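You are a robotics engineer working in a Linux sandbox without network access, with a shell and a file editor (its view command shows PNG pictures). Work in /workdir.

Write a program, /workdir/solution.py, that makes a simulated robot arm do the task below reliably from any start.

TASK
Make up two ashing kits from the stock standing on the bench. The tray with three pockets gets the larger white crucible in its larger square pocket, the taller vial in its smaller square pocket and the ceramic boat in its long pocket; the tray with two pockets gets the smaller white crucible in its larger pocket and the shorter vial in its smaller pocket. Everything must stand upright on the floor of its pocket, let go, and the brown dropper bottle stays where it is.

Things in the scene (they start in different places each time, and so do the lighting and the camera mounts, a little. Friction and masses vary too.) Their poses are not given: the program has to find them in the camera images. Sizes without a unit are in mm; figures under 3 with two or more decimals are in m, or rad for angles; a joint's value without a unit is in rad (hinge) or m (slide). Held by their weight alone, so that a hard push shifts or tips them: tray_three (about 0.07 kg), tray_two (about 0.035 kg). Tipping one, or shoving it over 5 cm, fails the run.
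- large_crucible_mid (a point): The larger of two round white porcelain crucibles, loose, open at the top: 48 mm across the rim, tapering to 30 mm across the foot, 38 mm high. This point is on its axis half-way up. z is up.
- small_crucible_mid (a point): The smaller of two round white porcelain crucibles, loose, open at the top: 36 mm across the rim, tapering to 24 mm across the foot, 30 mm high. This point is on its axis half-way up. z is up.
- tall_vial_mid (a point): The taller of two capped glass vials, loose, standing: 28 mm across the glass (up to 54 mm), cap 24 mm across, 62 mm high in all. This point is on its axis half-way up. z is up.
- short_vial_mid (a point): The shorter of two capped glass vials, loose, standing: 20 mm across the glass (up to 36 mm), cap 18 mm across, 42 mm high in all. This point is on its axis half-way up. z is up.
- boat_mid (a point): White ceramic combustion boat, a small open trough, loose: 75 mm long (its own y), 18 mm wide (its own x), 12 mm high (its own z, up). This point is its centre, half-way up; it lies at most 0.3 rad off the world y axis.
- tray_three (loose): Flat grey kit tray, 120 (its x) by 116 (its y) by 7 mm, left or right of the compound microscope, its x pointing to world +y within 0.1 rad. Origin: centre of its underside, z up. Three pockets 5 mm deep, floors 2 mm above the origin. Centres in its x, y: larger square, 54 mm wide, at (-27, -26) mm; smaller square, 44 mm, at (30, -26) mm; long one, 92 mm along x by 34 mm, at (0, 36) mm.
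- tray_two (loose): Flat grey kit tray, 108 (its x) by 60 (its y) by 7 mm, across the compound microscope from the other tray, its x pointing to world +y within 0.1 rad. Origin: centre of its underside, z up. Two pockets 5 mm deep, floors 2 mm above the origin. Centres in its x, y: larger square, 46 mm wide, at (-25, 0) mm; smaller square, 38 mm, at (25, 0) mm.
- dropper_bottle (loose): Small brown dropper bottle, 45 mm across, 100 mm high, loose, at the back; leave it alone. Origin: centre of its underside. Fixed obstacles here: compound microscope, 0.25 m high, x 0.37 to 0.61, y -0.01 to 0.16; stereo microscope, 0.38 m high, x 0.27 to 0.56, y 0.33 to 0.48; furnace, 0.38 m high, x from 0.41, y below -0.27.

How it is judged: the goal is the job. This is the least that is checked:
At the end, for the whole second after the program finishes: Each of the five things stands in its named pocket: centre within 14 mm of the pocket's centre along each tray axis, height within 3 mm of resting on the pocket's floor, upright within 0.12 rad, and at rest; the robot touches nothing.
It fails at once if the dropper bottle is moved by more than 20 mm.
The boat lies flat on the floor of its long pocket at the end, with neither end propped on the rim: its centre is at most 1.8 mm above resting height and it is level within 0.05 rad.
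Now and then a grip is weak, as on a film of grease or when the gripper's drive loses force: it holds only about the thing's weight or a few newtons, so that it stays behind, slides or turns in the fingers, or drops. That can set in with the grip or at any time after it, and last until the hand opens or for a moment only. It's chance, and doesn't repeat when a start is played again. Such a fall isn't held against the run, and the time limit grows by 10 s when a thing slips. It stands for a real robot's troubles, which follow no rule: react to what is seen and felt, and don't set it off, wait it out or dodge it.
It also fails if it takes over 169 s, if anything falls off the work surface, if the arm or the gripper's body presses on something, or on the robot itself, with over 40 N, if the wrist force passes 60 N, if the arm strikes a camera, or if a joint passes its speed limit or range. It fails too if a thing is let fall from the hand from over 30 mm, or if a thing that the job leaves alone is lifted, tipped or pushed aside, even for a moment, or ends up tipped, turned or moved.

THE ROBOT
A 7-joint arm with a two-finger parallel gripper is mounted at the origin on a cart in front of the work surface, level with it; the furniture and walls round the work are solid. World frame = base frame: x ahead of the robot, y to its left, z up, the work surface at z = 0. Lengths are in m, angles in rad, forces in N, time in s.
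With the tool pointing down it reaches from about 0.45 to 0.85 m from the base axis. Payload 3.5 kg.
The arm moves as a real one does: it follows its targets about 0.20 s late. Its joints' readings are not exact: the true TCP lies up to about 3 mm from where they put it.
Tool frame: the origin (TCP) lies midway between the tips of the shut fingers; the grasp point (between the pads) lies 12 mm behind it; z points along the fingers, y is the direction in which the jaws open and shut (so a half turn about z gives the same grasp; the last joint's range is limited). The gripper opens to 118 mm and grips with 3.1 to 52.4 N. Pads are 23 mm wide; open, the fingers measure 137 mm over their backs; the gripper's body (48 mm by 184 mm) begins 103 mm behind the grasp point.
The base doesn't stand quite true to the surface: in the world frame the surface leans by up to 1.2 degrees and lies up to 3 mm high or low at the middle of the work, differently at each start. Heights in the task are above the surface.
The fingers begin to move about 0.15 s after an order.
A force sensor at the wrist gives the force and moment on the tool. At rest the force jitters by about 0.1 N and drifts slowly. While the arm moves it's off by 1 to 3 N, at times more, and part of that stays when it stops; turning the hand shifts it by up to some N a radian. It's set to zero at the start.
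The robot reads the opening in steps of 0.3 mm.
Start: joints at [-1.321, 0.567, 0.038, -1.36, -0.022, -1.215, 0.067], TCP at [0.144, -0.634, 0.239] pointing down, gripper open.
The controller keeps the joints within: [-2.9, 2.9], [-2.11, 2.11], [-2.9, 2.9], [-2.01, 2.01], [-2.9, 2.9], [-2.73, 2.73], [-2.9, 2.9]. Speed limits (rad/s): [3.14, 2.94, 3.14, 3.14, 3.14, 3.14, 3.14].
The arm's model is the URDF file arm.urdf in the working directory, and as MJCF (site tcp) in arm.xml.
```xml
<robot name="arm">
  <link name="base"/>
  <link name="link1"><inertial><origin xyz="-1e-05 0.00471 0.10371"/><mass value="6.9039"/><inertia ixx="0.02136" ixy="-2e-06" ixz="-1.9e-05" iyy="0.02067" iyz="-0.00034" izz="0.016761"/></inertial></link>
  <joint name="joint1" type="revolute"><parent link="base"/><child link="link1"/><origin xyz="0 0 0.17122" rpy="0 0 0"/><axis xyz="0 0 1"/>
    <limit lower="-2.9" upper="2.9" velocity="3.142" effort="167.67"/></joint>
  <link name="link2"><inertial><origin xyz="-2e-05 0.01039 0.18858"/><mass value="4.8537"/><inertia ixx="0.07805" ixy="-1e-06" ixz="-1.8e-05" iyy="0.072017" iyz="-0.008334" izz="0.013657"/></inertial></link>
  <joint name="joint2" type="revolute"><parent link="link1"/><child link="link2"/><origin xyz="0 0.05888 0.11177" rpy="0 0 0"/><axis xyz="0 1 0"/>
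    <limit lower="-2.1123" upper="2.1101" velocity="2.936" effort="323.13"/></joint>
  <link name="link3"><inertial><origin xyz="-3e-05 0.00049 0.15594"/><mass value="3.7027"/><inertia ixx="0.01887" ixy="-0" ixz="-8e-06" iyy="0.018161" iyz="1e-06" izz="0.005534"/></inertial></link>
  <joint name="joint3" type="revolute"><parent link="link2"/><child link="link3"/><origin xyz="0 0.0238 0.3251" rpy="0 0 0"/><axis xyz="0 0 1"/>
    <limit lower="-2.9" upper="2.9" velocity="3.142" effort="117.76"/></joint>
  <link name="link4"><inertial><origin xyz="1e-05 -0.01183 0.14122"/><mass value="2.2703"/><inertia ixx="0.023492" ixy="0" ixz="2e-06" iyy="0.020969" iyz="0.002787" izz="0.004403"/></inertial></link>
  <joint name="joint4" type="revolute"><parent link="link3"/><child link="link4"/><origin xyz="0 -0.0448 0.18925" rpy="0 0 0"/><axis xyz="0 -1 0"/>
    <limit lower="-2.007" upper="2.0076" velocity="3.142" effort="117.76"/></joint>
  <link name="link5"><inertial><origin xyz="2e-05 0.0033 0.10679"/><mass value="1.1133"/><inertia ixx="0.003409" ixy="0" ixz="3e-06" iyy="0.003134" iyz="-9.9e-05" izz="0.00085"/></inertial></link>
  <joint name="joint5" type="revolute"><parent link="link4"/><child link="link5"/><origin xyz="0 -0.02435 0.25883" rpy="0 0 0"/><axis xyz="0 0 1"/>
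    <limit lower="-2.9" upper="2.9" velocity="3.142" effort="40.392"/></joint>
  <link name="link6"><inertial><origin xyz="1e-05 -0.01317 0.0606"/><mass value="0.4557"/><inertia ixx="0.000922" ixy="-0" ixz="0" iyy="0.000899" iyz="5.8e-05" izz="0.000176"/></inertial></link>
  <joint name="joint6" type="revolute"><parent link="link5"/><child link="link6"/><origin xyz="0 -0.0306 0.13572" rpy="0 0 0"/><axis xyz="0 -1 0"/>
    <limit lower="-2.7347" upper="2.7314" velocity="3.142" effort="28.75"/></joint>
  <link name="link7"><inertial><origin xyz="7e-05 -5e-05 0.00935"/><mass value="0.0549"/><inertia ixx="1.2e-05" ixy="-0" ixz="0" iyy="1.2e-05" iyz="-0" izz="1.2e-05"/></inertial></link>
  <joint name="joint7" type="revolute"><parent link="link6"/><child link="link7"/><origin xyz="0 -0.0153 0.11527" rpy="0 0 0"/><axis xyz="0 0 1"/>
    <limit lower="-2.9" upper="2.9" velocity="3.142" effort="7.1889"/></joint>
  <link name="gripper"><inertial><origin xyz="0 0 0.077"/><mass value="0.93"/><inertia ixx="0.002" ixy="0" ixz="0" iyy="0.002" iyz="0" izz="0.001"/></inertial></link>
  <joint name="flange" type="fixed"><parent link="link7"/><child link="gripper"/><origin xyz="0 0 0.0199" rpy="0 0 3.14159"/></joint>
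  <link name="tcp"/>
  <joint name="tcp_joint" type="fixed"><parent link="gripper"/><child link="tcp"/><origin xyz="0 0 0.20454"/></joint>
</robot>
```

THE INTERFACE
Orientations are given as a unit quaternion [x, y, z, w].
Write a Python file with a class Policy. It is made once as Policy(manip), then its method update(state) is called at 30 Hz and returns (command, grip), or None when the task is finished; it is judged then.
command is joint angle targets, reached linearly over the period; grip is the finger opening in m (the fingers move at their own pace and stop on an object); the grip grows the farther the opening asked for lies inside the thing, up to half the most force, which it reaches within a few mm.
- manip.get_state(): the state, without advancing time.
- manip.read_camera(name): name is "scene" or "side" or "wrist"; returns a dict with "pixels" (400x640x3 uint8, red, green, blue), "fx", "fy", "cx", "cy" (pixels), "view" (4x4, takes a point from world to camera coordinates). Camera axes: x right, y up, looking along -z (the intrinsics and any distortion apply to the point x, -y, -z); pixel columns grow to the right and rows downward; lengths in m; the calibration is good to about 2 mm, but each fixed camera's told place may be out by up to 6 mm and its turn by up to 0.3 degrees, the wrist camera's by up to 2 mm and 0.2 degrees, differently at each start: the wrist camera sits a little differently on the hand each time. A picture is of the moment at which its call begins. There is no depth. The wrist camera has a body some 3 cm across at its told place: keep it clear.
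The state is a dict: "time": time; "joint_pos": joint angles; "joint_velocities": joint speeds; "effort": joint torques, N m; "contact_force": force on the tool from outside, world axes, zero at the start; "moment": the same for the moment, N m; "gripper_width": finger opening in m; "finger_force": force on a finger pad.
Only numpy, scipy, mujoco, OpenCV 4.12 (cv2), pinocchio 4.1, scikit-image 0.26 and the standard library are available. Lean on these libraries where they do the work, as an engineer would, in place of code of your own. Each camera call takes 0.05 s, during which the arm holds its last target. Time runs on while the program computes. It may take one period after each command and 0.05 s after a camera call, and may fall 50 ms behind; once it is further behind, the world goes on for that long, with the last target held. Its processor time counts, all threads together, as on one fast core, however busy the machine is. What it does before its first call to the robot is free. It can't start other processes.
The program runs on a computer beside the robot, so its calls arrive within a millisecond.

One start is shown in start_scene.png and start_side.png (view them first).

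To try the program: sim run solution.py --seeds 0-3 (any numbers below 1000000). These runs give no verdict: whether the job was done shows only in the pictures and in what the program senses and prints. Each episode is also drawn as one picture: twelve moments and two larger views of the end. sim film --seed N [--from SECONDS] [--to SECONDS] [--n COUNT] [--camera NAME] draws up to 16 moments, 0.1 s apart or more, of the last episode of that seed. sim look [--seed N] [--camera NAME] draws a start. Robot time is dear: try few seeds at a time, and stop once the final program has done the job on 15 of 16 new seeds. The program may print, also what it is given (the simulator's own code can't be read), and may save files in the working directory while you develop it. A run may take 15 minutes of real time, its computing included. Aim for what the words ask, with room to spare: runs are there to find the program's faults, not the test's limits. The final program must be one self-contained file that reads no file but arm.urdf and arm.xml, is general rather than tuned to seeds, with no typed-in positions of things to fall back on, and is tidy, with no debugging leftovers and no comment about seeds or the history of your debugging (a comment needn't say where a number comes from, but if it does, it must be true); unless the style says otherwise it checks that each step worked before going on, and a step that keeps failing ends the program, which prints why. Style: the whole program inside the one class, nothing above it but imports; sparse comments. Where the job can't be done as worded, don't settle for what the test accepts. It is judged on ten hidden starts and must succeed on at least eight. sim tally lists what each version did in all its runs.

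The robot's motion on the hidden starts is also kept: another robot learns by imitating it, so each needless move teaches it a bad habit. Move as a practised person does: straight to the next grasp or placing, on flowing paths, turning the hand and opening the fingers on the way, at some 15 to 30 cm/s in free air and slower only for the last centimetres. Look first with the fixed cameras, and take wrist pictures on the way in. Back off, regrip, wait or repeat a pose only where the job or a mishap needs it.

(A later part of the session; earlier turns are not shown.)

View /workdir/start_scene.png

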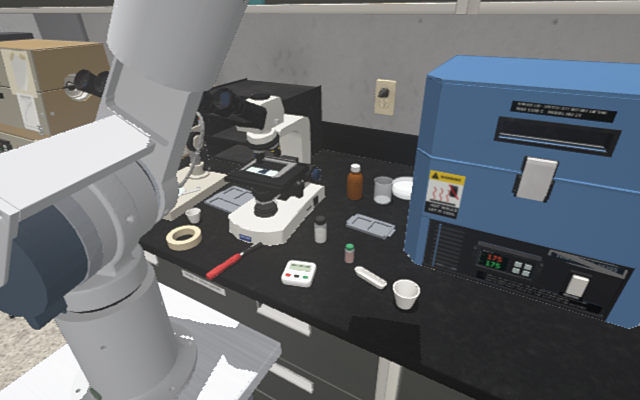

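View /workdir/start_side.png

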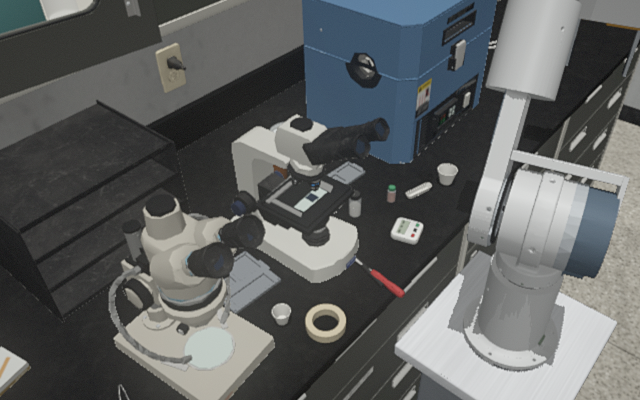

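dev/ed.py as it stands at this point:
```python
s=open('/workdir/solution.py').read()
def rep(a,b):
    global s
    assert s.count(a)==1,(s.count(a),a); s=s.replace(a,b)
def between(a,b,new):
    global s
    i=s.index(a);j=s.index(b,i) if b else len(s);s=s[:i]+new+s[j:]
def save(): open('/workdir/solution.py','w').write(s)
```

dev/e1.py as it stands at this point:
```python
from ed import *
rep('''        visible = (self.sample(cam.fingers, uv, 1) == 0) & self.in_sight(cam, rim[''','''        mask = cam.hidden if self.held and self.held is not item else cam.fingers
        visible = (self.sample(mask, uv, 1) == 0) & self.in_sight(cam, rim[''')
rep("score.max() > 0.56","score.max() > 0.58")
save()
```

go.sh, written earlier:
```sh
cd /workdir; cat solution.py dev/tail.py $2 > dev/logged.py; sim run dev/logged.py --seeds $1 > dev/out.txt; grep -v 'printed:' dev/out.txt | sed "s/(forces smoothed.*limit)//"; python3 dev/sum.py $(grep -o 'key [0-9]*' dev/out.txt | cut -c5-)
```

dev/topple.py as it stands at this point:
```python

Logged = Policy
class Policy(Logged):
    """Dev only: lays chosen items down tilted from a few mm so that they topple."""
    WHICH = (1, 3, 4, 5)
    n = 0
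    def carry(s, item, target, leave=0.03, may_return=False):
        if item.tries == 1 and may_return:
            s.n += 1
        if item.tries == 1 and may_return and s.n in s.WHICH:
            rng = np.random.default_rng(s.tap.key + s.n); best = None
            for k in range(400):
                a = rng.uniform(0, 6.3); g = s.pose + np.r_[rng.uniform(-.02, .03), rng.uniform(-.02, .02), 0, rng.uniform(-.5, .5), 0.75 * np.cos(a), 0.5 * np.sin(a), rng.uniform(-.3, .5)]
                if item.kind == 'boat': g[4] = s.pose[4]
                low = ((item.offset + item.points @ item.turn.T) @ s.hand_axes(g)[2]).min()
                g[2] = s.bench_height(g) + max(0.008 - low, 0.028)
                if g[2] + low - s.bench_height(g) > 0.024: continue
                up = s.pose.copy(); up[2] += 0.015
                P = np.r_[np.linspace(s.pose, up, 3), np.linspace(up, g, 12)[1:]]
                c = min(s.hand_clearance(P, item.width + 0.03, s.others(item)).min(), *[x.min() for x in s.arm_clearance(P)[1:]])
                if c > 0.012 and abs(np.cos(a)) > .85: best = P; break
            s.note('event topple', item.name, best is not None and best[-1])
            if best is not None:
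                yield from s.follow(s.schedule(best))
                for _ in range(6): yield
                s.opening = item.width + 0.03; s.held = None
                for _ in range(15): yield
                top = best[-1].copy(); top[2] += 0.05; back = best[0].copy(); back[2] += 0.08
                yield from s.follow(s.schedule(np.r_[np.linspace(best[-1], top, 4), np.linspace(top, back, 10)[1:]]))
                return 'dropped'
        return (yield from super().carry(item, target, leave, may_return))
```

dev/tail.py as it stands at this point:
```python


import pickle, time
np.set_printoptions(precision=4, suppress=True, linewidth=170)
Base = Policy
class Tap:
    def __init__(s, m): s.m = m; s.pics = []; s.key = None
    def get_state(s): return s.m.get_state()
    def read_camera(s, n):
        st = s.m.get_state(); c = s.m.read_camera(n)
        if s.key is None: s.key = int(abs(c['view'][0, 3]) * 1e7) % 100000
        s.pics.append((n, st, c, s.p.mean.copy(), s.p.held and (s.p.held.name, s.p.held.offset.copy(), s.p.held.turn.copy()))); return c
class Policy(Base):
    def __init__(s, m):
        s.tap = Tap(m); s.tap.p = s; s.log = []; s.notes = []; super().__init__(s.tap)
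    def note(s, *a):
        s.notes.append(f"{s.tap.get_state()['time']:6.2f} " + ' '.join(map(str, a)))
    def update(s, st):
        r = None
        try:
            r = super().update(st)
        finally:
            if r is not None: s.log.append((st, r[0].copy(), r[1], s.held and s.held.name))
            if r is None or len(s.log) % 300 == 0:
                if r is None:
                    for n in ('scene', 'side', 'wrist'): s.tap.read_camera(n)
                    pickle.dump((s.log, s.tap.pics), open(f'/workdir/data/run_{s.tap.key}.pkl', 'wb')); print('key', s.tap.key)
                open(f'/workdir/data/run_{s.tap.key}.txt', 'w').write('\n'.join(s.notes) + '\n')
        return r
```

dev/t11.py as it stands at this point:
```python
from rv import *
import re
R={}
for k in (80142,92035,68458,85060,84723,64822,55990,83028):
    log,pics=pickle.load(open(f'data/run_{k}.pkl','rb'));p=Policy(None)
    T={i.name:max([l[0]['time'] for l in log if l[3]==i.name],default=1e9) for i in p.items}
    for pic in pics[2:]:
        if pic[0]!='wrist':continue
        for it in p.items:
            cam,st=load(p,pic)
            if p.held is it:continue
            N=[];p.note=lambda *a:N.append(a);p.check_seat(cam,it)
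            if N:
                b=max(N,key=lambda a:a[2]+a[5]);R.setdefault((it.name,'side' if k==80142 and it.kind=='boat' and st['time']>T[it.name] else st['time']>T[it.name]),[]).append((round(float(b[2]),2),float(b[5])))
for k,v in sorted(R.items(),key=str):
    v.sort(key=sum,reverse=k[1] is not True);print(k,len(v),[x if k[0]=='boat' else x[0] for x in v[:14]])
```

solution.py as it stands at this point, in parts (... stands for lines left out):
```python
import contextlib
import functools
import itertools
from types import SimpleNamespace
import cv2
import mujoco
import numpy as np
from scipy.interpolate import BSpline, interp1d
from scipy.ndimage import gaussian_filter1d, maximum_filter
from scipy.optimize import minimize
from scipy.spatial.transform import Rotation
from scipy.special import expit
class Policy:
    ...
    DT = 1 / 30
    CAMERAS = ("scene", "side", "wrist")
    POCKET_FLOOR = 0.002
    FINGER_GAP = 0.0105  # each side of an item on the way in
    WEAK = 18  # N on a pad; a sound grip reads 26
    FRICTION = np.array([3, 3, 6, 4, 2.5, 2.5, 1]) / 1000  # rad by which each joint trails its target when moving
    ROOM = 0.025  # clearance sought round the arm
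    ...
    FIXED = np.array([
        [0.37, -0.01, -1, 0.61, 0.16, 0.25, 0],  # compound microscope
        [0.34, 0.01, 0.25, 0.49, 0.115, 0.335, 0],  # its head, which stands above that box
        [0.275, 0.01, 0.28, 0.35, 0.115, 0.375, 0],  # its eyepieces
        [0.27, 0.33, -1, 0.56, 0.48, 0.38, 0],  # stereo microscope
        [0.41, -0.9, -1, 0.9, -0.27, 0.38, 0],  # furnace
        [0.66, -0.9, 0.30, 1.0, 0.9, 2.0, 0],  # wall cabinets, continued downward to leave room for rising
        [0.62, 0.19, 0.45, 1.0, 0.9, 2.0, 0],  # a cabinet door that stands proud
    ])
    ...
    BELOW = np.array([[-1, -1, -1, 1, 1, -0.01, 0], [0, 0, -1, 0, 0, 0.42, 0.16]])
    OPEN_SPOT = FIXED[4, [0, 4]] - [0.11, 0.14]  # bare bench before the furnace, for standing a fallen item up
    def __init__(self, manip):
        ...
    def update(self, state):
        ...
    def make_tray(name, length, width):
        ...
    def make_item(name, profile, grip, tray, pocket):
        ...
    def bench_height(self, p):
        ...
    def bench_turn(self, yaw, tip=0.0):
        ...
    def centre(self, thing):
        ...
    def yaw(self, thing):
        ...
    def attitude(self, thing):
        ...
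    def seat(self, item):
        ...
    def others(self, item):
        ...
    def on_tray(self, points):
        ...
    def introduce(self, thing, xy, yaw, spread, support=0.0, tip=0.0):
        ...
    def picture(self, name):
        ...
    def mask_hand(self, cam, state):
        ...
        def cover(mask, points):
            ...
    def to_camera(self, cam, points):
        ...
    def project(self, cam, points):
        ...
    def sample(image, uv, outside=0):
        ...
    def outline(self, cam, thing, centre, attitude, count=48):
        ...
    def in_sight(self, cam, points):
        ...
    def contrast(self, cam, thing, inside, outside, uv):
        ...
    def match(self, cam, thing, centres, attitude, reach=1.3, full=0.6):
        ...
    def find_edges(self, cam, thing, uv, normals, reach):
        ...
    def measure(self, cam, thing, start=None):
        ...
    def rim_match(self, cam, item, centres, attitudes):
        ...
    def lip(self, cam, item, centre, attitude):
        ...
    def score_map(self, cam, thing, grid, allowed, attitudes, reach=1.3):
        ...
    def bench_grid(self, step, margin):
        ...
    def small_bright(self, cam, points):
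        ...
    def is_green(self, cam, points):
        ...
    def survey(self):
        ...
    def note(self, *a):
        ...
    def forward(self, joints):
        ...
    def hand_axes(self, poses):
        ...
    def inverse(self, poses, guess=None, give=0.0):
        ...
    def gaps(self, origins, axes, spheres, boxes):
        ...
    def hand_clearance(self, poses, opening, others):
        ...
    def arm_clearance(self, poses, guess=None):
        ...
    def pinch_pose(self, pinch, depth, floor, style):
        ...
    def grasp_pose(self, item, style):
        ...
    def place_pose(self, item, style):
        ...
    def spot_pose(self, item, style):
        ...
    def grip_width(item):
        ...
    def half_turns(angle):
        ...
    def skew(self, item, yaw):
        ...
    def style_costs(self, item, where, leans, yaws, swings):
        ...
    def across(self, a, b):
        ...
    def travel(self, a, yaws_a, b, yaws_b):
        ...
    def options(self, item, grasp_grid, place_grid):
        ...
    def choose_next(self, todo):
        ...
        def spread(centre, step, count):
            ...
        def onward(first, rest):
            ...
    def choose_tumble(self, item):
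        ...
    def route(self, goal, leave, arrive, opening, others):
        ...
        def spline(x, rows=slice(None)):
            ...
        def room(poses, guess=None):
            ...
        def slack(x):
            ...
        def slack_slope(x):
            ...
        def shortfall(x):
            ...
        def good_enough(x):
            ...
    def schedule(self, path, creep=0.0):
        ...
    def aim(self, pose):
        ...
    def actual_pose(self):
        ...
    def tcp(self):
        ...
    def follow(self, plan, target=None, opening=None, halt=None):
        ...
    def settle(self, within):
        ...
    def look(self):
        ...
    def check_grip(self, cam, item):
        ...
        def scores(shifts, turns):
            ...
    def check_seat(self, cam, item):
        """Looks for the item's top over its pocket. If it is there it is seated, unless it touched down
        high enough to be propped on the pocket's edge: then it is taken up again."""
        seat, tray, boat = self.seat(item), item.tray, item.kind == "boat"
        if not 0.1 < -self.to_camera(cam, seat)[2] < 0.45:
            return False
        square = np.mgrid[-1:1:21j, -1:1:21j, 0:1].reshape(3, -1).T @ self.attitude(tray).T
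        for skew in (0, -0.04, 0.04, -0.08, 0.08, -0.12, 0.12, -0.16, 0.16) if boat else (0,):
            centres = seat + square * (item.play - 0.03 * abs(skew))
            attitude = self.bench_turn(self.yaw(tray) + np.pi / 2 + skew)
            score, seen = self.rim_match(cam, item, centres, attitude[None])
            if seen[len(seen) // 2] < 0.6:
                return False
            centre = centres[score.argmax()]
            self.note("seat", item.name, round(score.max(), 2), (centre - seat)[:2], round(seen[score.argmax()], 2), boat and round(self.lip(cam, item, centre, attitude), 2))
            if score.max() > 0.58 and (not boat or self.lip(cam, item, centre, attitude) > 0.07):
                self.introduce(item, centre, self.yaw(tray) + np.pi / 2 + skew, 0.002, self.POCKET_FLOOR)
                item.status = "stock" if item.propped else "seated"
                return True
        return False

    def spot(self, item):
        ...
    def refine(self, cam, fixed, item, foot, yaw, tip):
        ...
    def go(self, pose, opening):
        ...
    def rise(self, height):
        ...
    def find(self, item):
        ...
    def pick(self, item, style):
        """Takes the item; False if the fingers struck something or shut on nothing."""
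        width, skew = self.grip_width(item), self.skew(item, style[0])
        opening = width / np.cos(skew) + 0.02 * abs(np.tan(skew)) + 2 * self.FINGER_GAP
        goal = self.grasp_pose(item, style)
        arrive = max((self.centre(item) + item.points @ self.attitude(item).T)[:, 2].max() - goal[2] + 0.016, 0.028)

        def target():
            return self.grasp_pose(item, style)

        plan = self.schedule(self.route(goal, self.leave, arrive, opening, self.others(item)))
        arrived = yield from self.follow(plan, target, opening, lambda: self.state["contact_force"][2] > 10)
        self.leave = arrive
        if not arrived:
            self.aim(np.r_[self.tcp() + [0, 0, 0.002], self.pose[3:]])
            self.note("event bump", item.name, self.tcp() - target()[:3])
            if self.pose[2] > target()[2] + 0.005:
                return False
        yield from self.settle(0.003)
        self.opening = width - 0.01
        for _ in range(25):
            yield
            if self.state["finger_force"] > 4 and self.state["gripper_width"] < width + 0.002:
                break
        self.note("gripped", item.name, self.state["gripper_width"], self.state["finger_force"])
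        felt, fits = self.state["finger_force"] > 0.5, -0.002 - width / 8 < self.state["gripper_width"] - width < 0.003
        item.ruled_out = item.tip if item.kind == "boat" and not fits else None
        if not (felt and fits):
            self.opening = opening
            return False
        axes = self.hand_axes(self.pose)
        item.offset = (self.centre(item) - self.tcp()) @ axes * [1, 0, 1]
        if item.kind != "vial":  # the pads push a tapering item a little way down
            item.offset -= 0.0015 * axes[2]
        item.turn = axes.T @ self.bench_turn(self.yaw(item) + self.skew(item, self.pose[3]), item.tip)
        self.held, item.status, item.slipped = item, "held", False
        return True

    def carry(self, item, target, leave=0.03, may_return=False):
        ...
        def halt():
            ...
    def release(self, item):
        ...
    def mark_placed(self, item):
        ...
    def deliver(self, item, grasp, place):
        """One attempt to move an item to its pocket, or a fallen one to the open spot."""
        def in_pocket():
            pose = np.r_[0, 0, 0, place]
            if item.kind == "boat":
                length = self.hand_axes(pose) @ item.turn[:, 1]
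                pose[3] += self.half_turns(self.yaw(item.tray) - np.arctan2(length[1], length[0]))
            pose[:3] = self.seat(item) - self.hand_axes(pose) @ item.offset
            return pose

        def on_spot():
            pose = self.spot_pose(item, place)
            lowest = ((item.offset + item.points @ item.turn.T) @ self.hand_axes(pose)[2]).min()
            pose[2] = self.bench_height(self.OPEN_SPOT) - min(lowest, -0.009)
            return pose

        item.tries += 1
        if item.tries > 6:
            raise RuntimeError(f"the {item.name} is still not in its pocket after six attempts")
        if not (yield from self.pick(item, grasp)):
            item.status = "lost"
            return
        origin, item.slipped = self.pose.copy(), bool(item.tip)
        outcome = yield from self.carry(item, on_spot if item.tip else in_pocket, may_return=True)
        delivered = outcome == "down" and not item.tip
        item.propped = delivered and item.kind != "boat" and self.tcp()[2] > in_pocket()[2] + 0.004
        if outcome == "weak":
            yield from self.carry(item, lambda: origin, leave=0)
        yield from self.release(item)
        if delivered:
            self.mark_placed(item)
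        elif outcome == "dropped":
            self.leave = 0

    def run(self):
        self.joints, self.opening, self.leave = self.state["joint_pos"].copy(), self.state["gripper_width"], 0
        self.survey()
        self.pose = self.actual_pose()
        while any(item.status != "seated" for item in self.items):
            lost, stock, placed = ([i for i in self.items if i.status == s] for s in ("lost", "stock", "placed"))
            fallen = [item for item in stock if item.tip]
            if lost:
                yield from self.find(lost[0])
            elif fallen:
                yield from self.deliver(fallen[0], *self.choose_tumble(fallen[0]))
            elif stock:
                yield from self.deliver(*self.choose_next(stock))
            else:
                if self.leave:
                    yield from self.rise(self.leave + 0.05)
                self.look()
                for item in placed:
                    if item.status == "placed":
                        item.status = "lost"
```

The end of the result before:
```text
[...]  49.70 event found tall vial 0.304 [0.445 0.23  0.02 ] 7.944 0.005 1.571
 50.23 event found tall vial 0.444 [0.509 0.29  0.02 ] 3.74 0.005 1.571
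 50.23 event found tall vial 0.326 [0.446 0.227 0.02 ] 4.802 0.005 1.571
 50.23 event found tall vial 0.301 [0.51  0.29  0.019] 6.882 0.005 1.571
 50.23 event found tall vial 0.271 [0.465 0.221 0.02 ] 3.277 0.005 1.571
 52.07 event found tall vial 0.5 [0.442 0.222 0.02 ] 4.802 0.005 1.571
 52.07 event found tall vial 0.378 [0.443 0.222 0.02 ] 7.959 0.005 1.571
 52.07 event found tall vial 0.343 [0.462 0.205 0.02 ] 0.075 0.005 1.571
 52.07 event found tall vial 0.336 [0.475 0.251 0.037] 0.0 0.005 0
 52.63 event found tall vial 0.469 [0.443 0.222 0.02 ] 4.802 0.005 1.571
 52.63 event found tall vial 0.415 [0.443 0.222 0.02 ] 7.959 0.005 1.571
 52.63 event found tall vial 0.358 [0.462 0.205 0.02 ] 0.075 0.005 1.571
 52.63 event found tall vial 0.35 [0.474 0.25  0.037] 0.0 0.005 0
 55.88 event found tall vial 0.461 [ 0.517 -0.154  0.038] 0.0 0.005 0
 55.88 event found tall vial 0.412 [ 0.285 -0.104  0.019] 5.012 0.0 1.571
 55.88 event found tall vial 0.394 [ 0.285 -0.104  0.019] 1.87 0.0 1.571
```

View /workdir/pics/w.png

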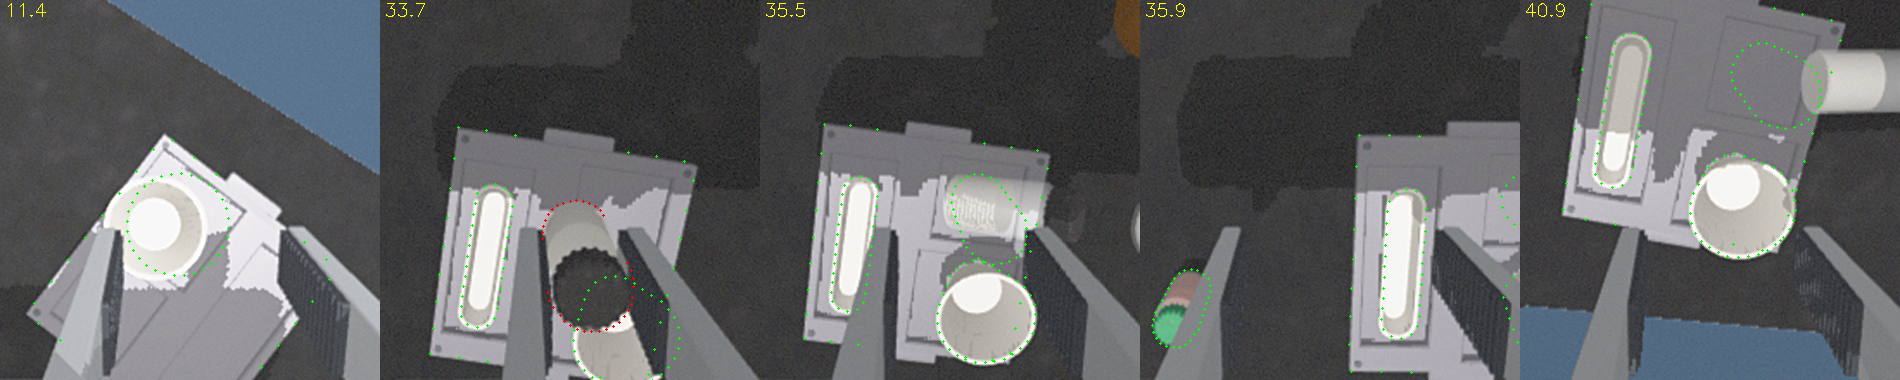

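```bash
cd /workdir && export OMP_NUM_THREADS=1; cp data/run_80142.pkl data/run_1.pkl; sed -i 's/pickle.dump((s.log, s.tap.pics)/pickle.dump((s.log, s.tap.pics if len(s.tap.pics) < 78 else s.tap.pics[:73] + s.tap.pics[-3:])/' dev/tail.py; cat > dev/e1.py <<'E'
from ed import *
between('''        delivered = outcome ==''','''    def run(self''','''        if outcome == "weak":
            yield from self.carry(item, lambda: origin, leave=0)
        elif not item.tip and item.kind != "boat":
            item.propped = self.tcp()[2] > in_pocket()[2] + 0.004
        yield from self.release(item)
        if outcome == "down" and not item.tip:
            self.mark_placed(item)
        elif outcome == "dropped":
            self.leave = 0

''')
rep('''        if outcome == "weak":
            yield from self.carry(item, lambda: origin, leave=0)
        elif not item.tip and item.kind != "boat":
            item.propped = self.tcp()[2] > in_pocket()[2] + 0.004
''','''        if outcome == "weak":
            yield from self.carry(item, lambda: origin, leave=0)
        elif not item.tip and item.kind != "boat":
            miss = self.tcp() - in_pocket()[:3]
            item.propped = miss[2] > 0.004 and np.linalg.norm(miss[:2]) < 0.05
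''')
save()
E
python3 dev/e1.py; python3 - <<'E'
s=open('/workdir/dev/topple.py').read()
s=s.replace("WHICH = (1, 3, 4, 5)","WHICH = (1,)").replace("        if item.tries == 1 and may_return:\n            s.n += 1\n","""        if item.tries == 1 and may_return:
            s.n += 1
        if item.tries == 1 and may_return and item.kind == 'boat':
            up = s.pose + [0, 0, 0.014, 0, 0, 0, 0]; g = s.pose + [0, 0, 0.022, 0, 0, 0.3 * np.sign(s.pose[3]), 0]; back = s.pose + [0, 0, 0.07, 0, 0, 0, 0]
            P = np.r_[[s.pose], np.linspace(up, g, 5)]; c = min(s.hand_clearance(P, 0.05, s.others(item)).min(), *[x.min() for x in s.arm_clearance(P)[1:]])
            if c < 0.005: P[:, 5] *= -1; c = min(s.hand_clearance(P, 0.05, s.others(item)).min(), *[x.min() for x in s.arm_clearance(P)[1:]])
            s.note('event roll', c)
            if c > 0.005:
                yield from s.follow(s.schedule(P))
                for _ in range(6): yield
                s.opening = item.width + 0.03; s.held = None
                for _ in range(15): yield
                yield from s.follow(s.schedule(np.linspace(P[-1], back, 4)))
                return 'dropped'
""")
open('/workdir/dev/topple.py','w').write(s)
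E
time bash dev/go.sh 2 dev/topple.py
```

```text
seed 2: ran (76.93 s, 3.47 s of it while the program computed)
  peaks : {'wrist_N': 17.93, 'joint_speed': 0.55}
    key 55990
seed 2 drawn, picture: /workdir/pics/film_35_2.png
1 run
== 55990
  3.78 event topple tall vial [ 0.3704 -0.3126  0.0351  0.1255 -0.9555  0.2465 -0.6573]
  7.65 event found tall vial 0.796 [ 0.327 -0.287  0.007] 3.65 0.0 1.571
  7.65 event found tall vial 0.578 [ 0.327 -0.287  0.008] 0.538 0.0 1.571
  7.65 event found tall vial 0.523 [ 0.34  -0.279  0.025] 0.0 0.0 0
  7.65 event found tall vial 0.51 [ 0.52  -0.153  0.017] 7.794 0.005 1.571
  7.72 event tumble tall vial 3.389632409069173 [ 0.8098 -0.4     0.     -0.5   ] [-2.3416  1.0508  0.     -0.5   ] 0
 13.58 placed tall vial False [-0.      0.0001  0.0038] | F 15 pickF 9 minff 24.9 dw 0.0 
 13.58 event down True [ 0.3049 -0.4049  0.0338]
 15.83 event found tall vial 0.759 [ 0.289 -0.412  0.022] 0.0 0.0 0
 21.93 placed tall vial False [-0.     -0.0001 -0.0041] | F 10 pickF 4 minff 26.2 dw 0.0 0.89/0.89 0.59/0.61 0.81/0.81 0.92/0.92 0.93/0.93 0.94/0.94
 30.36 placed short vial False [ 0.0001  0.     -0.0025] | F 10 pickF 3 minff 26.2 dw 0.0 0.71/0.78 0.75/0.77 0.72/0.77 0.71/0.81 0.75/0.82 0.81/0.86 0.77/0.81 0.74/0.82
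 37.43 placed large crucible False [-0.0001 -0.0001  0.0006] | F 9 pickF 4 minff 26.2 dw 0.0 1.0/1.0 0.68/0.68 0.8/0.8 0.77/0.77 0.64/0.72 0.9/0.94 0.61/0.64 0.57/0.57
 39.82 event roll 0.018836269609161783
 43.96 event found boat 0.97 [ 0.385 -0.16   0.005] 2.842 0.0 1.365
 43.96 event found boat 0.969 [ 0.385 -0.16   0.005] 2.842 0.0 1.365
 43.96 event found boat 0.594 [ 0.383 -0.158  0.004] 2.83 0.0 3.142
 43.96 event found boat 0.551 [ 0.384 -0.158  0.005] 5.999 0.0 1.365
 44.04 event tumble boat 3.732380214062499 [-3.4471 -0.1     0.     -0.9   ] [ 1.1    -1.3454  0.      0.    ] 0
 51.94 placed boat False [0.0002 0.0002 0.0051] | F 15 pickF 2 minff 26.2 dw 0.0 
 51.94 event down True [ 0.3037 -0.4028  0.0066]
 54.70 event found boat 1.094 [ 0.301 -0.405 -0.001] 1.11 0.0 0
 54.70 event found boat 0.646 [ 0.299 -0.401  0.   ] 4.248 0.0 1.365
 54.70 event found boat 0.53 [ 0.296 -0.406 -0.001] 1.065 0.0 3.142
 54.70 event found boat 0.488 [ 0.303 -0.409  0.   ] 1.107 0.0 1.365
 57.56 event skew 0.02 0.001 0.99
 61.16 placed boat False [ 0.     -0.     -0.0023] | F 22 pickF 2 minff 26.2 dw 0.0 0.99/0.99 0.98/0.98 0.98/0.98 0.99/0.99 1.0/1.0 0.95/0.95 0.99/0.99
 61.36 event bump small crucible [ 0.0692 -0.0898 -0.009 ]
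 62.99 event found small crucible 0.476 [ 0.492 -0.116  0.019] 3.367 0.005 1.373
 62.99 event found small crucible 0.393 [ 0.491 -0.117  0.019] 6.058 0.005 1.373
 62.99 event found small crucible 0.383 [ 0.49  -0.131  0.019] 5.82 0.005 1.373
 62.99 event found small crucible 0.35 [ 0.482 -0.197  0.018] 4.862 0.005 1.373
 63.53 event found small crucible 0.467 [ 0.492 -0.117  0.019] 3.367 0.005 1.373
 63.53 event found small crucible 0.459 [ 0.487 -0.13   0.019] 3.097 0.005 1.373
 63.53 event found small crucible 0.401 [ 0.491 -0.117  0.019] 6.058 0.005 1.373
 63.53 event found small crucible 0.379 [ 0.49  -0.132  0.019] 6.073 0.005 1.373
 66.85 event found small crucible 0.997 [ 0.425 -0.068  0.015] 0.0 0.0 0
 66.85 event found small crucible 0.559 [ 0.489 -0.109  0.019] 3.217 0.005 1.373
 66.85 event found small crucible 0.515 [ 0.484 -0.196  0.018] 2.797 0.005 1.373
 66.85 event found small crucible 0.483 [ 0.426 -0.072  0.014] 6.149 0.0 1.373
 74.27 placed small crucible False [-0.0002  0.0014  0.0003] | F 10 pickF 6 minff 26.2 dw 0.0 1.0/1.0 0.67/0.67 0.82/0.82 0.97/0.98 0.57/0.63 0.69/0.69 0.56/0.56 0.97/0.97
   seats tall vial: n1 first0.61 min0.61 [-0.3 -4. ] short vial: n1 first0.85 min0.85 [-0.8  1. ] large crucible: n1 first0.93 min0.93 [0. 0.] boat: n10 first0.47 min0.19 [2.4  2.65] small crucible: n1 first0.91 min0.91 [0.2 2.2]

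real	3m47.437s
user	0m0.316s
sys	0m0.158s
```

```bash
cd /workdir && export OMP_NUM_THREADS=1; cat > dev/e1.py <<'E'
from ed import *
rep('''        plan = self.schedule(self.route(goal, self.leave, arrive, opening, self.others(item)))
        arrived = yield from self.follow(plan, target, opening, lambda: self.state["contact_force"][2] > 10)
''','''        def struck():
            return self.state["contact_force"][2] > 10 and np.linalg.norm((self.tcp() - goal[:3])[:2]) < 0.025

        plan = self.schedule(self.route(goal, self.leave, arrive, opening, self.others(item)))
        arrived = yield from self.follow(plan, target, opening, struck)
''')
rep("boat and round(self.lip","item.kind != 'vial' and round(self.lip")
save()
E
python3 dev/e1.py; sed -i "s/k\[0\]=='boat' else/'vial' not in k[0] else/; s/(80142,92035/(1,80142,92035/; s/k==80142 and/k==0 and/" dev/t11.py; python3 dev/t11.py; python3 - <<'E'
import pickle,numpy as np
log,p=pickle.load(open(f'data/run_55990.pkl','rb'))
print([(round(l[0]['time'],2),float(l[0]['contact_force'][2].round(1)),round(l[0]['gripper_width']*1e3,1)) for l in log if 60.9<l[0]['time']<61.7])
E
```

```text
('boat', False) 75 [(0.55, 0.0), (0.53, 0.0), (0.54, -0.03), (0.54, -0.03), (0.49, -0.01), (0.49, -0.01), (0.42, 0.05), (0.42, 0.05), (0.47, -0.0), (0.46, -0.0), (0.5, -0.04), (0.46, -0.0), (0.39, 0.07), (0.47, -0.01)]
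('boat', True) 90 [(0.55, -0.0), (0.63, -0.03), (0.62, -0.01), (0.55, 0.06), (0.63, -0.01), (0.56, 0.13), (0.51, 0.19), (0.66, 0.08), (0.61, 0.13), (0.66, 0.08), (0.61, 0.13), (0.62, 0.13), (0.63, 0.12), (0.6, 0.17)]
('large crucible', False) 62 [(0.99, 0.33), (0.99, 0.33), (0.95, 0.37), (0.95, 0.37), (1.0, 0.31), (0.99, 0.32), (1.0, 0.31), (0.99, 0.32), (0.99, 0.31), (0.99, 0.31), (0.99, 0.31), (0.99, 0.31), (0.99, 0.29), (0.99, 0.29)]
('large crucible', True) 59 [(0.47, -0.25), (0.68, 0.14), (0.79, 0.1), (0.84, 0.06), (0.78, 0.14), (0.85, 0.12), (0.92, 0.08), (0.87, 0.15), (0.88, 0.17), (0.93, 0.13), (0.93, 0.13), (0.95, 0.11), (0.83, 0.24), (0.67, 0.41)]
('short vial', False) 47 [0.1, 0.1, 0.1, 0.1, 0.09, 0.08, 0.08, 0.08, 0.08, 0.08, 0.08, 0.07, 0.07, 0.07]
('short vial', True) 43 [0.53, 0.61, 0.62, 0.69, 0.71, 0.74, 0.78, 0.81, 0.81, 0.81, 0.82, 0.82, 0.82, 0.84]
('small crucible', False) 18 [(0.46, -0.04), (0.38, -0.04), (0.35, -0.03), (0.4, -0.09), (0.31, -0.01), (0.3, -0.01), (0.28, -0.01), (0.33, -0.07), (0.34, -0.08), (0.27, -0.01), (0.29, -0.05), (0.31, -0.07), (0.29, -0.05), (0.4, -0.18)]
('small crucible', True) 34 [(0.69, 0.07), (0.63, 0.17), (0.66, 0.15), (0.66, 0.15), (0.67, 0.15), (0.68, 0.25), (0.75, 0.21), (0.75, 0.21), (0.8, 0.17), (0.71, 0.29), (0.81, 0.21), (0.81, 0.21), (0.84, 0.18), (0.82, 0.22)]
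('tall vial', False) 67 [0.43, 0.43, 0.4, 0.36, 0.36, 0.33, 0.32, 0.32, 0.31, 0.3, 0.29, 0.28, 0.28, 0.28]
('tall vial', True) 68 [0.13, 0.13, 0.17, 0.17, 0.18, 0.18, 0.18, 0.18, 0.19, 0.19, 0.19, 0.19, 0.19, 0.19]
[(60.92, 0.0, 17.1), (60.96, -0.3, 17.1), (60.99, -0.3, 17.1), (61.02, -0.5, 17.1), (61.06, -0.4, 17.1), (61.09, 0.5, 17.1), (61.12, 1.7, 17.1), (61.16, 3.4, 17.1), (61.19, 5.6, 17.1), (61.23, 7.0, 17.1), (61.26, 6.7, 17.1), (61.29, 6.8, 17.1), (61.33, 7.4, 17.7), (61.36, 17.3, 22.1), (61.39, 22.2, 27.7), (61.42, 13.4, 31.7), (61.46, 9.1, 33.9), (61.49, 9.2, 34.8), (61.52, 9.8, 34.5), (61.56, 8.1, 33.9), (61.59, 0.3, 37.9), (61.62, -0.4, 43.9), (61.66, -1.3, 50.1), (61.69, -1.5, 53.5)]
```

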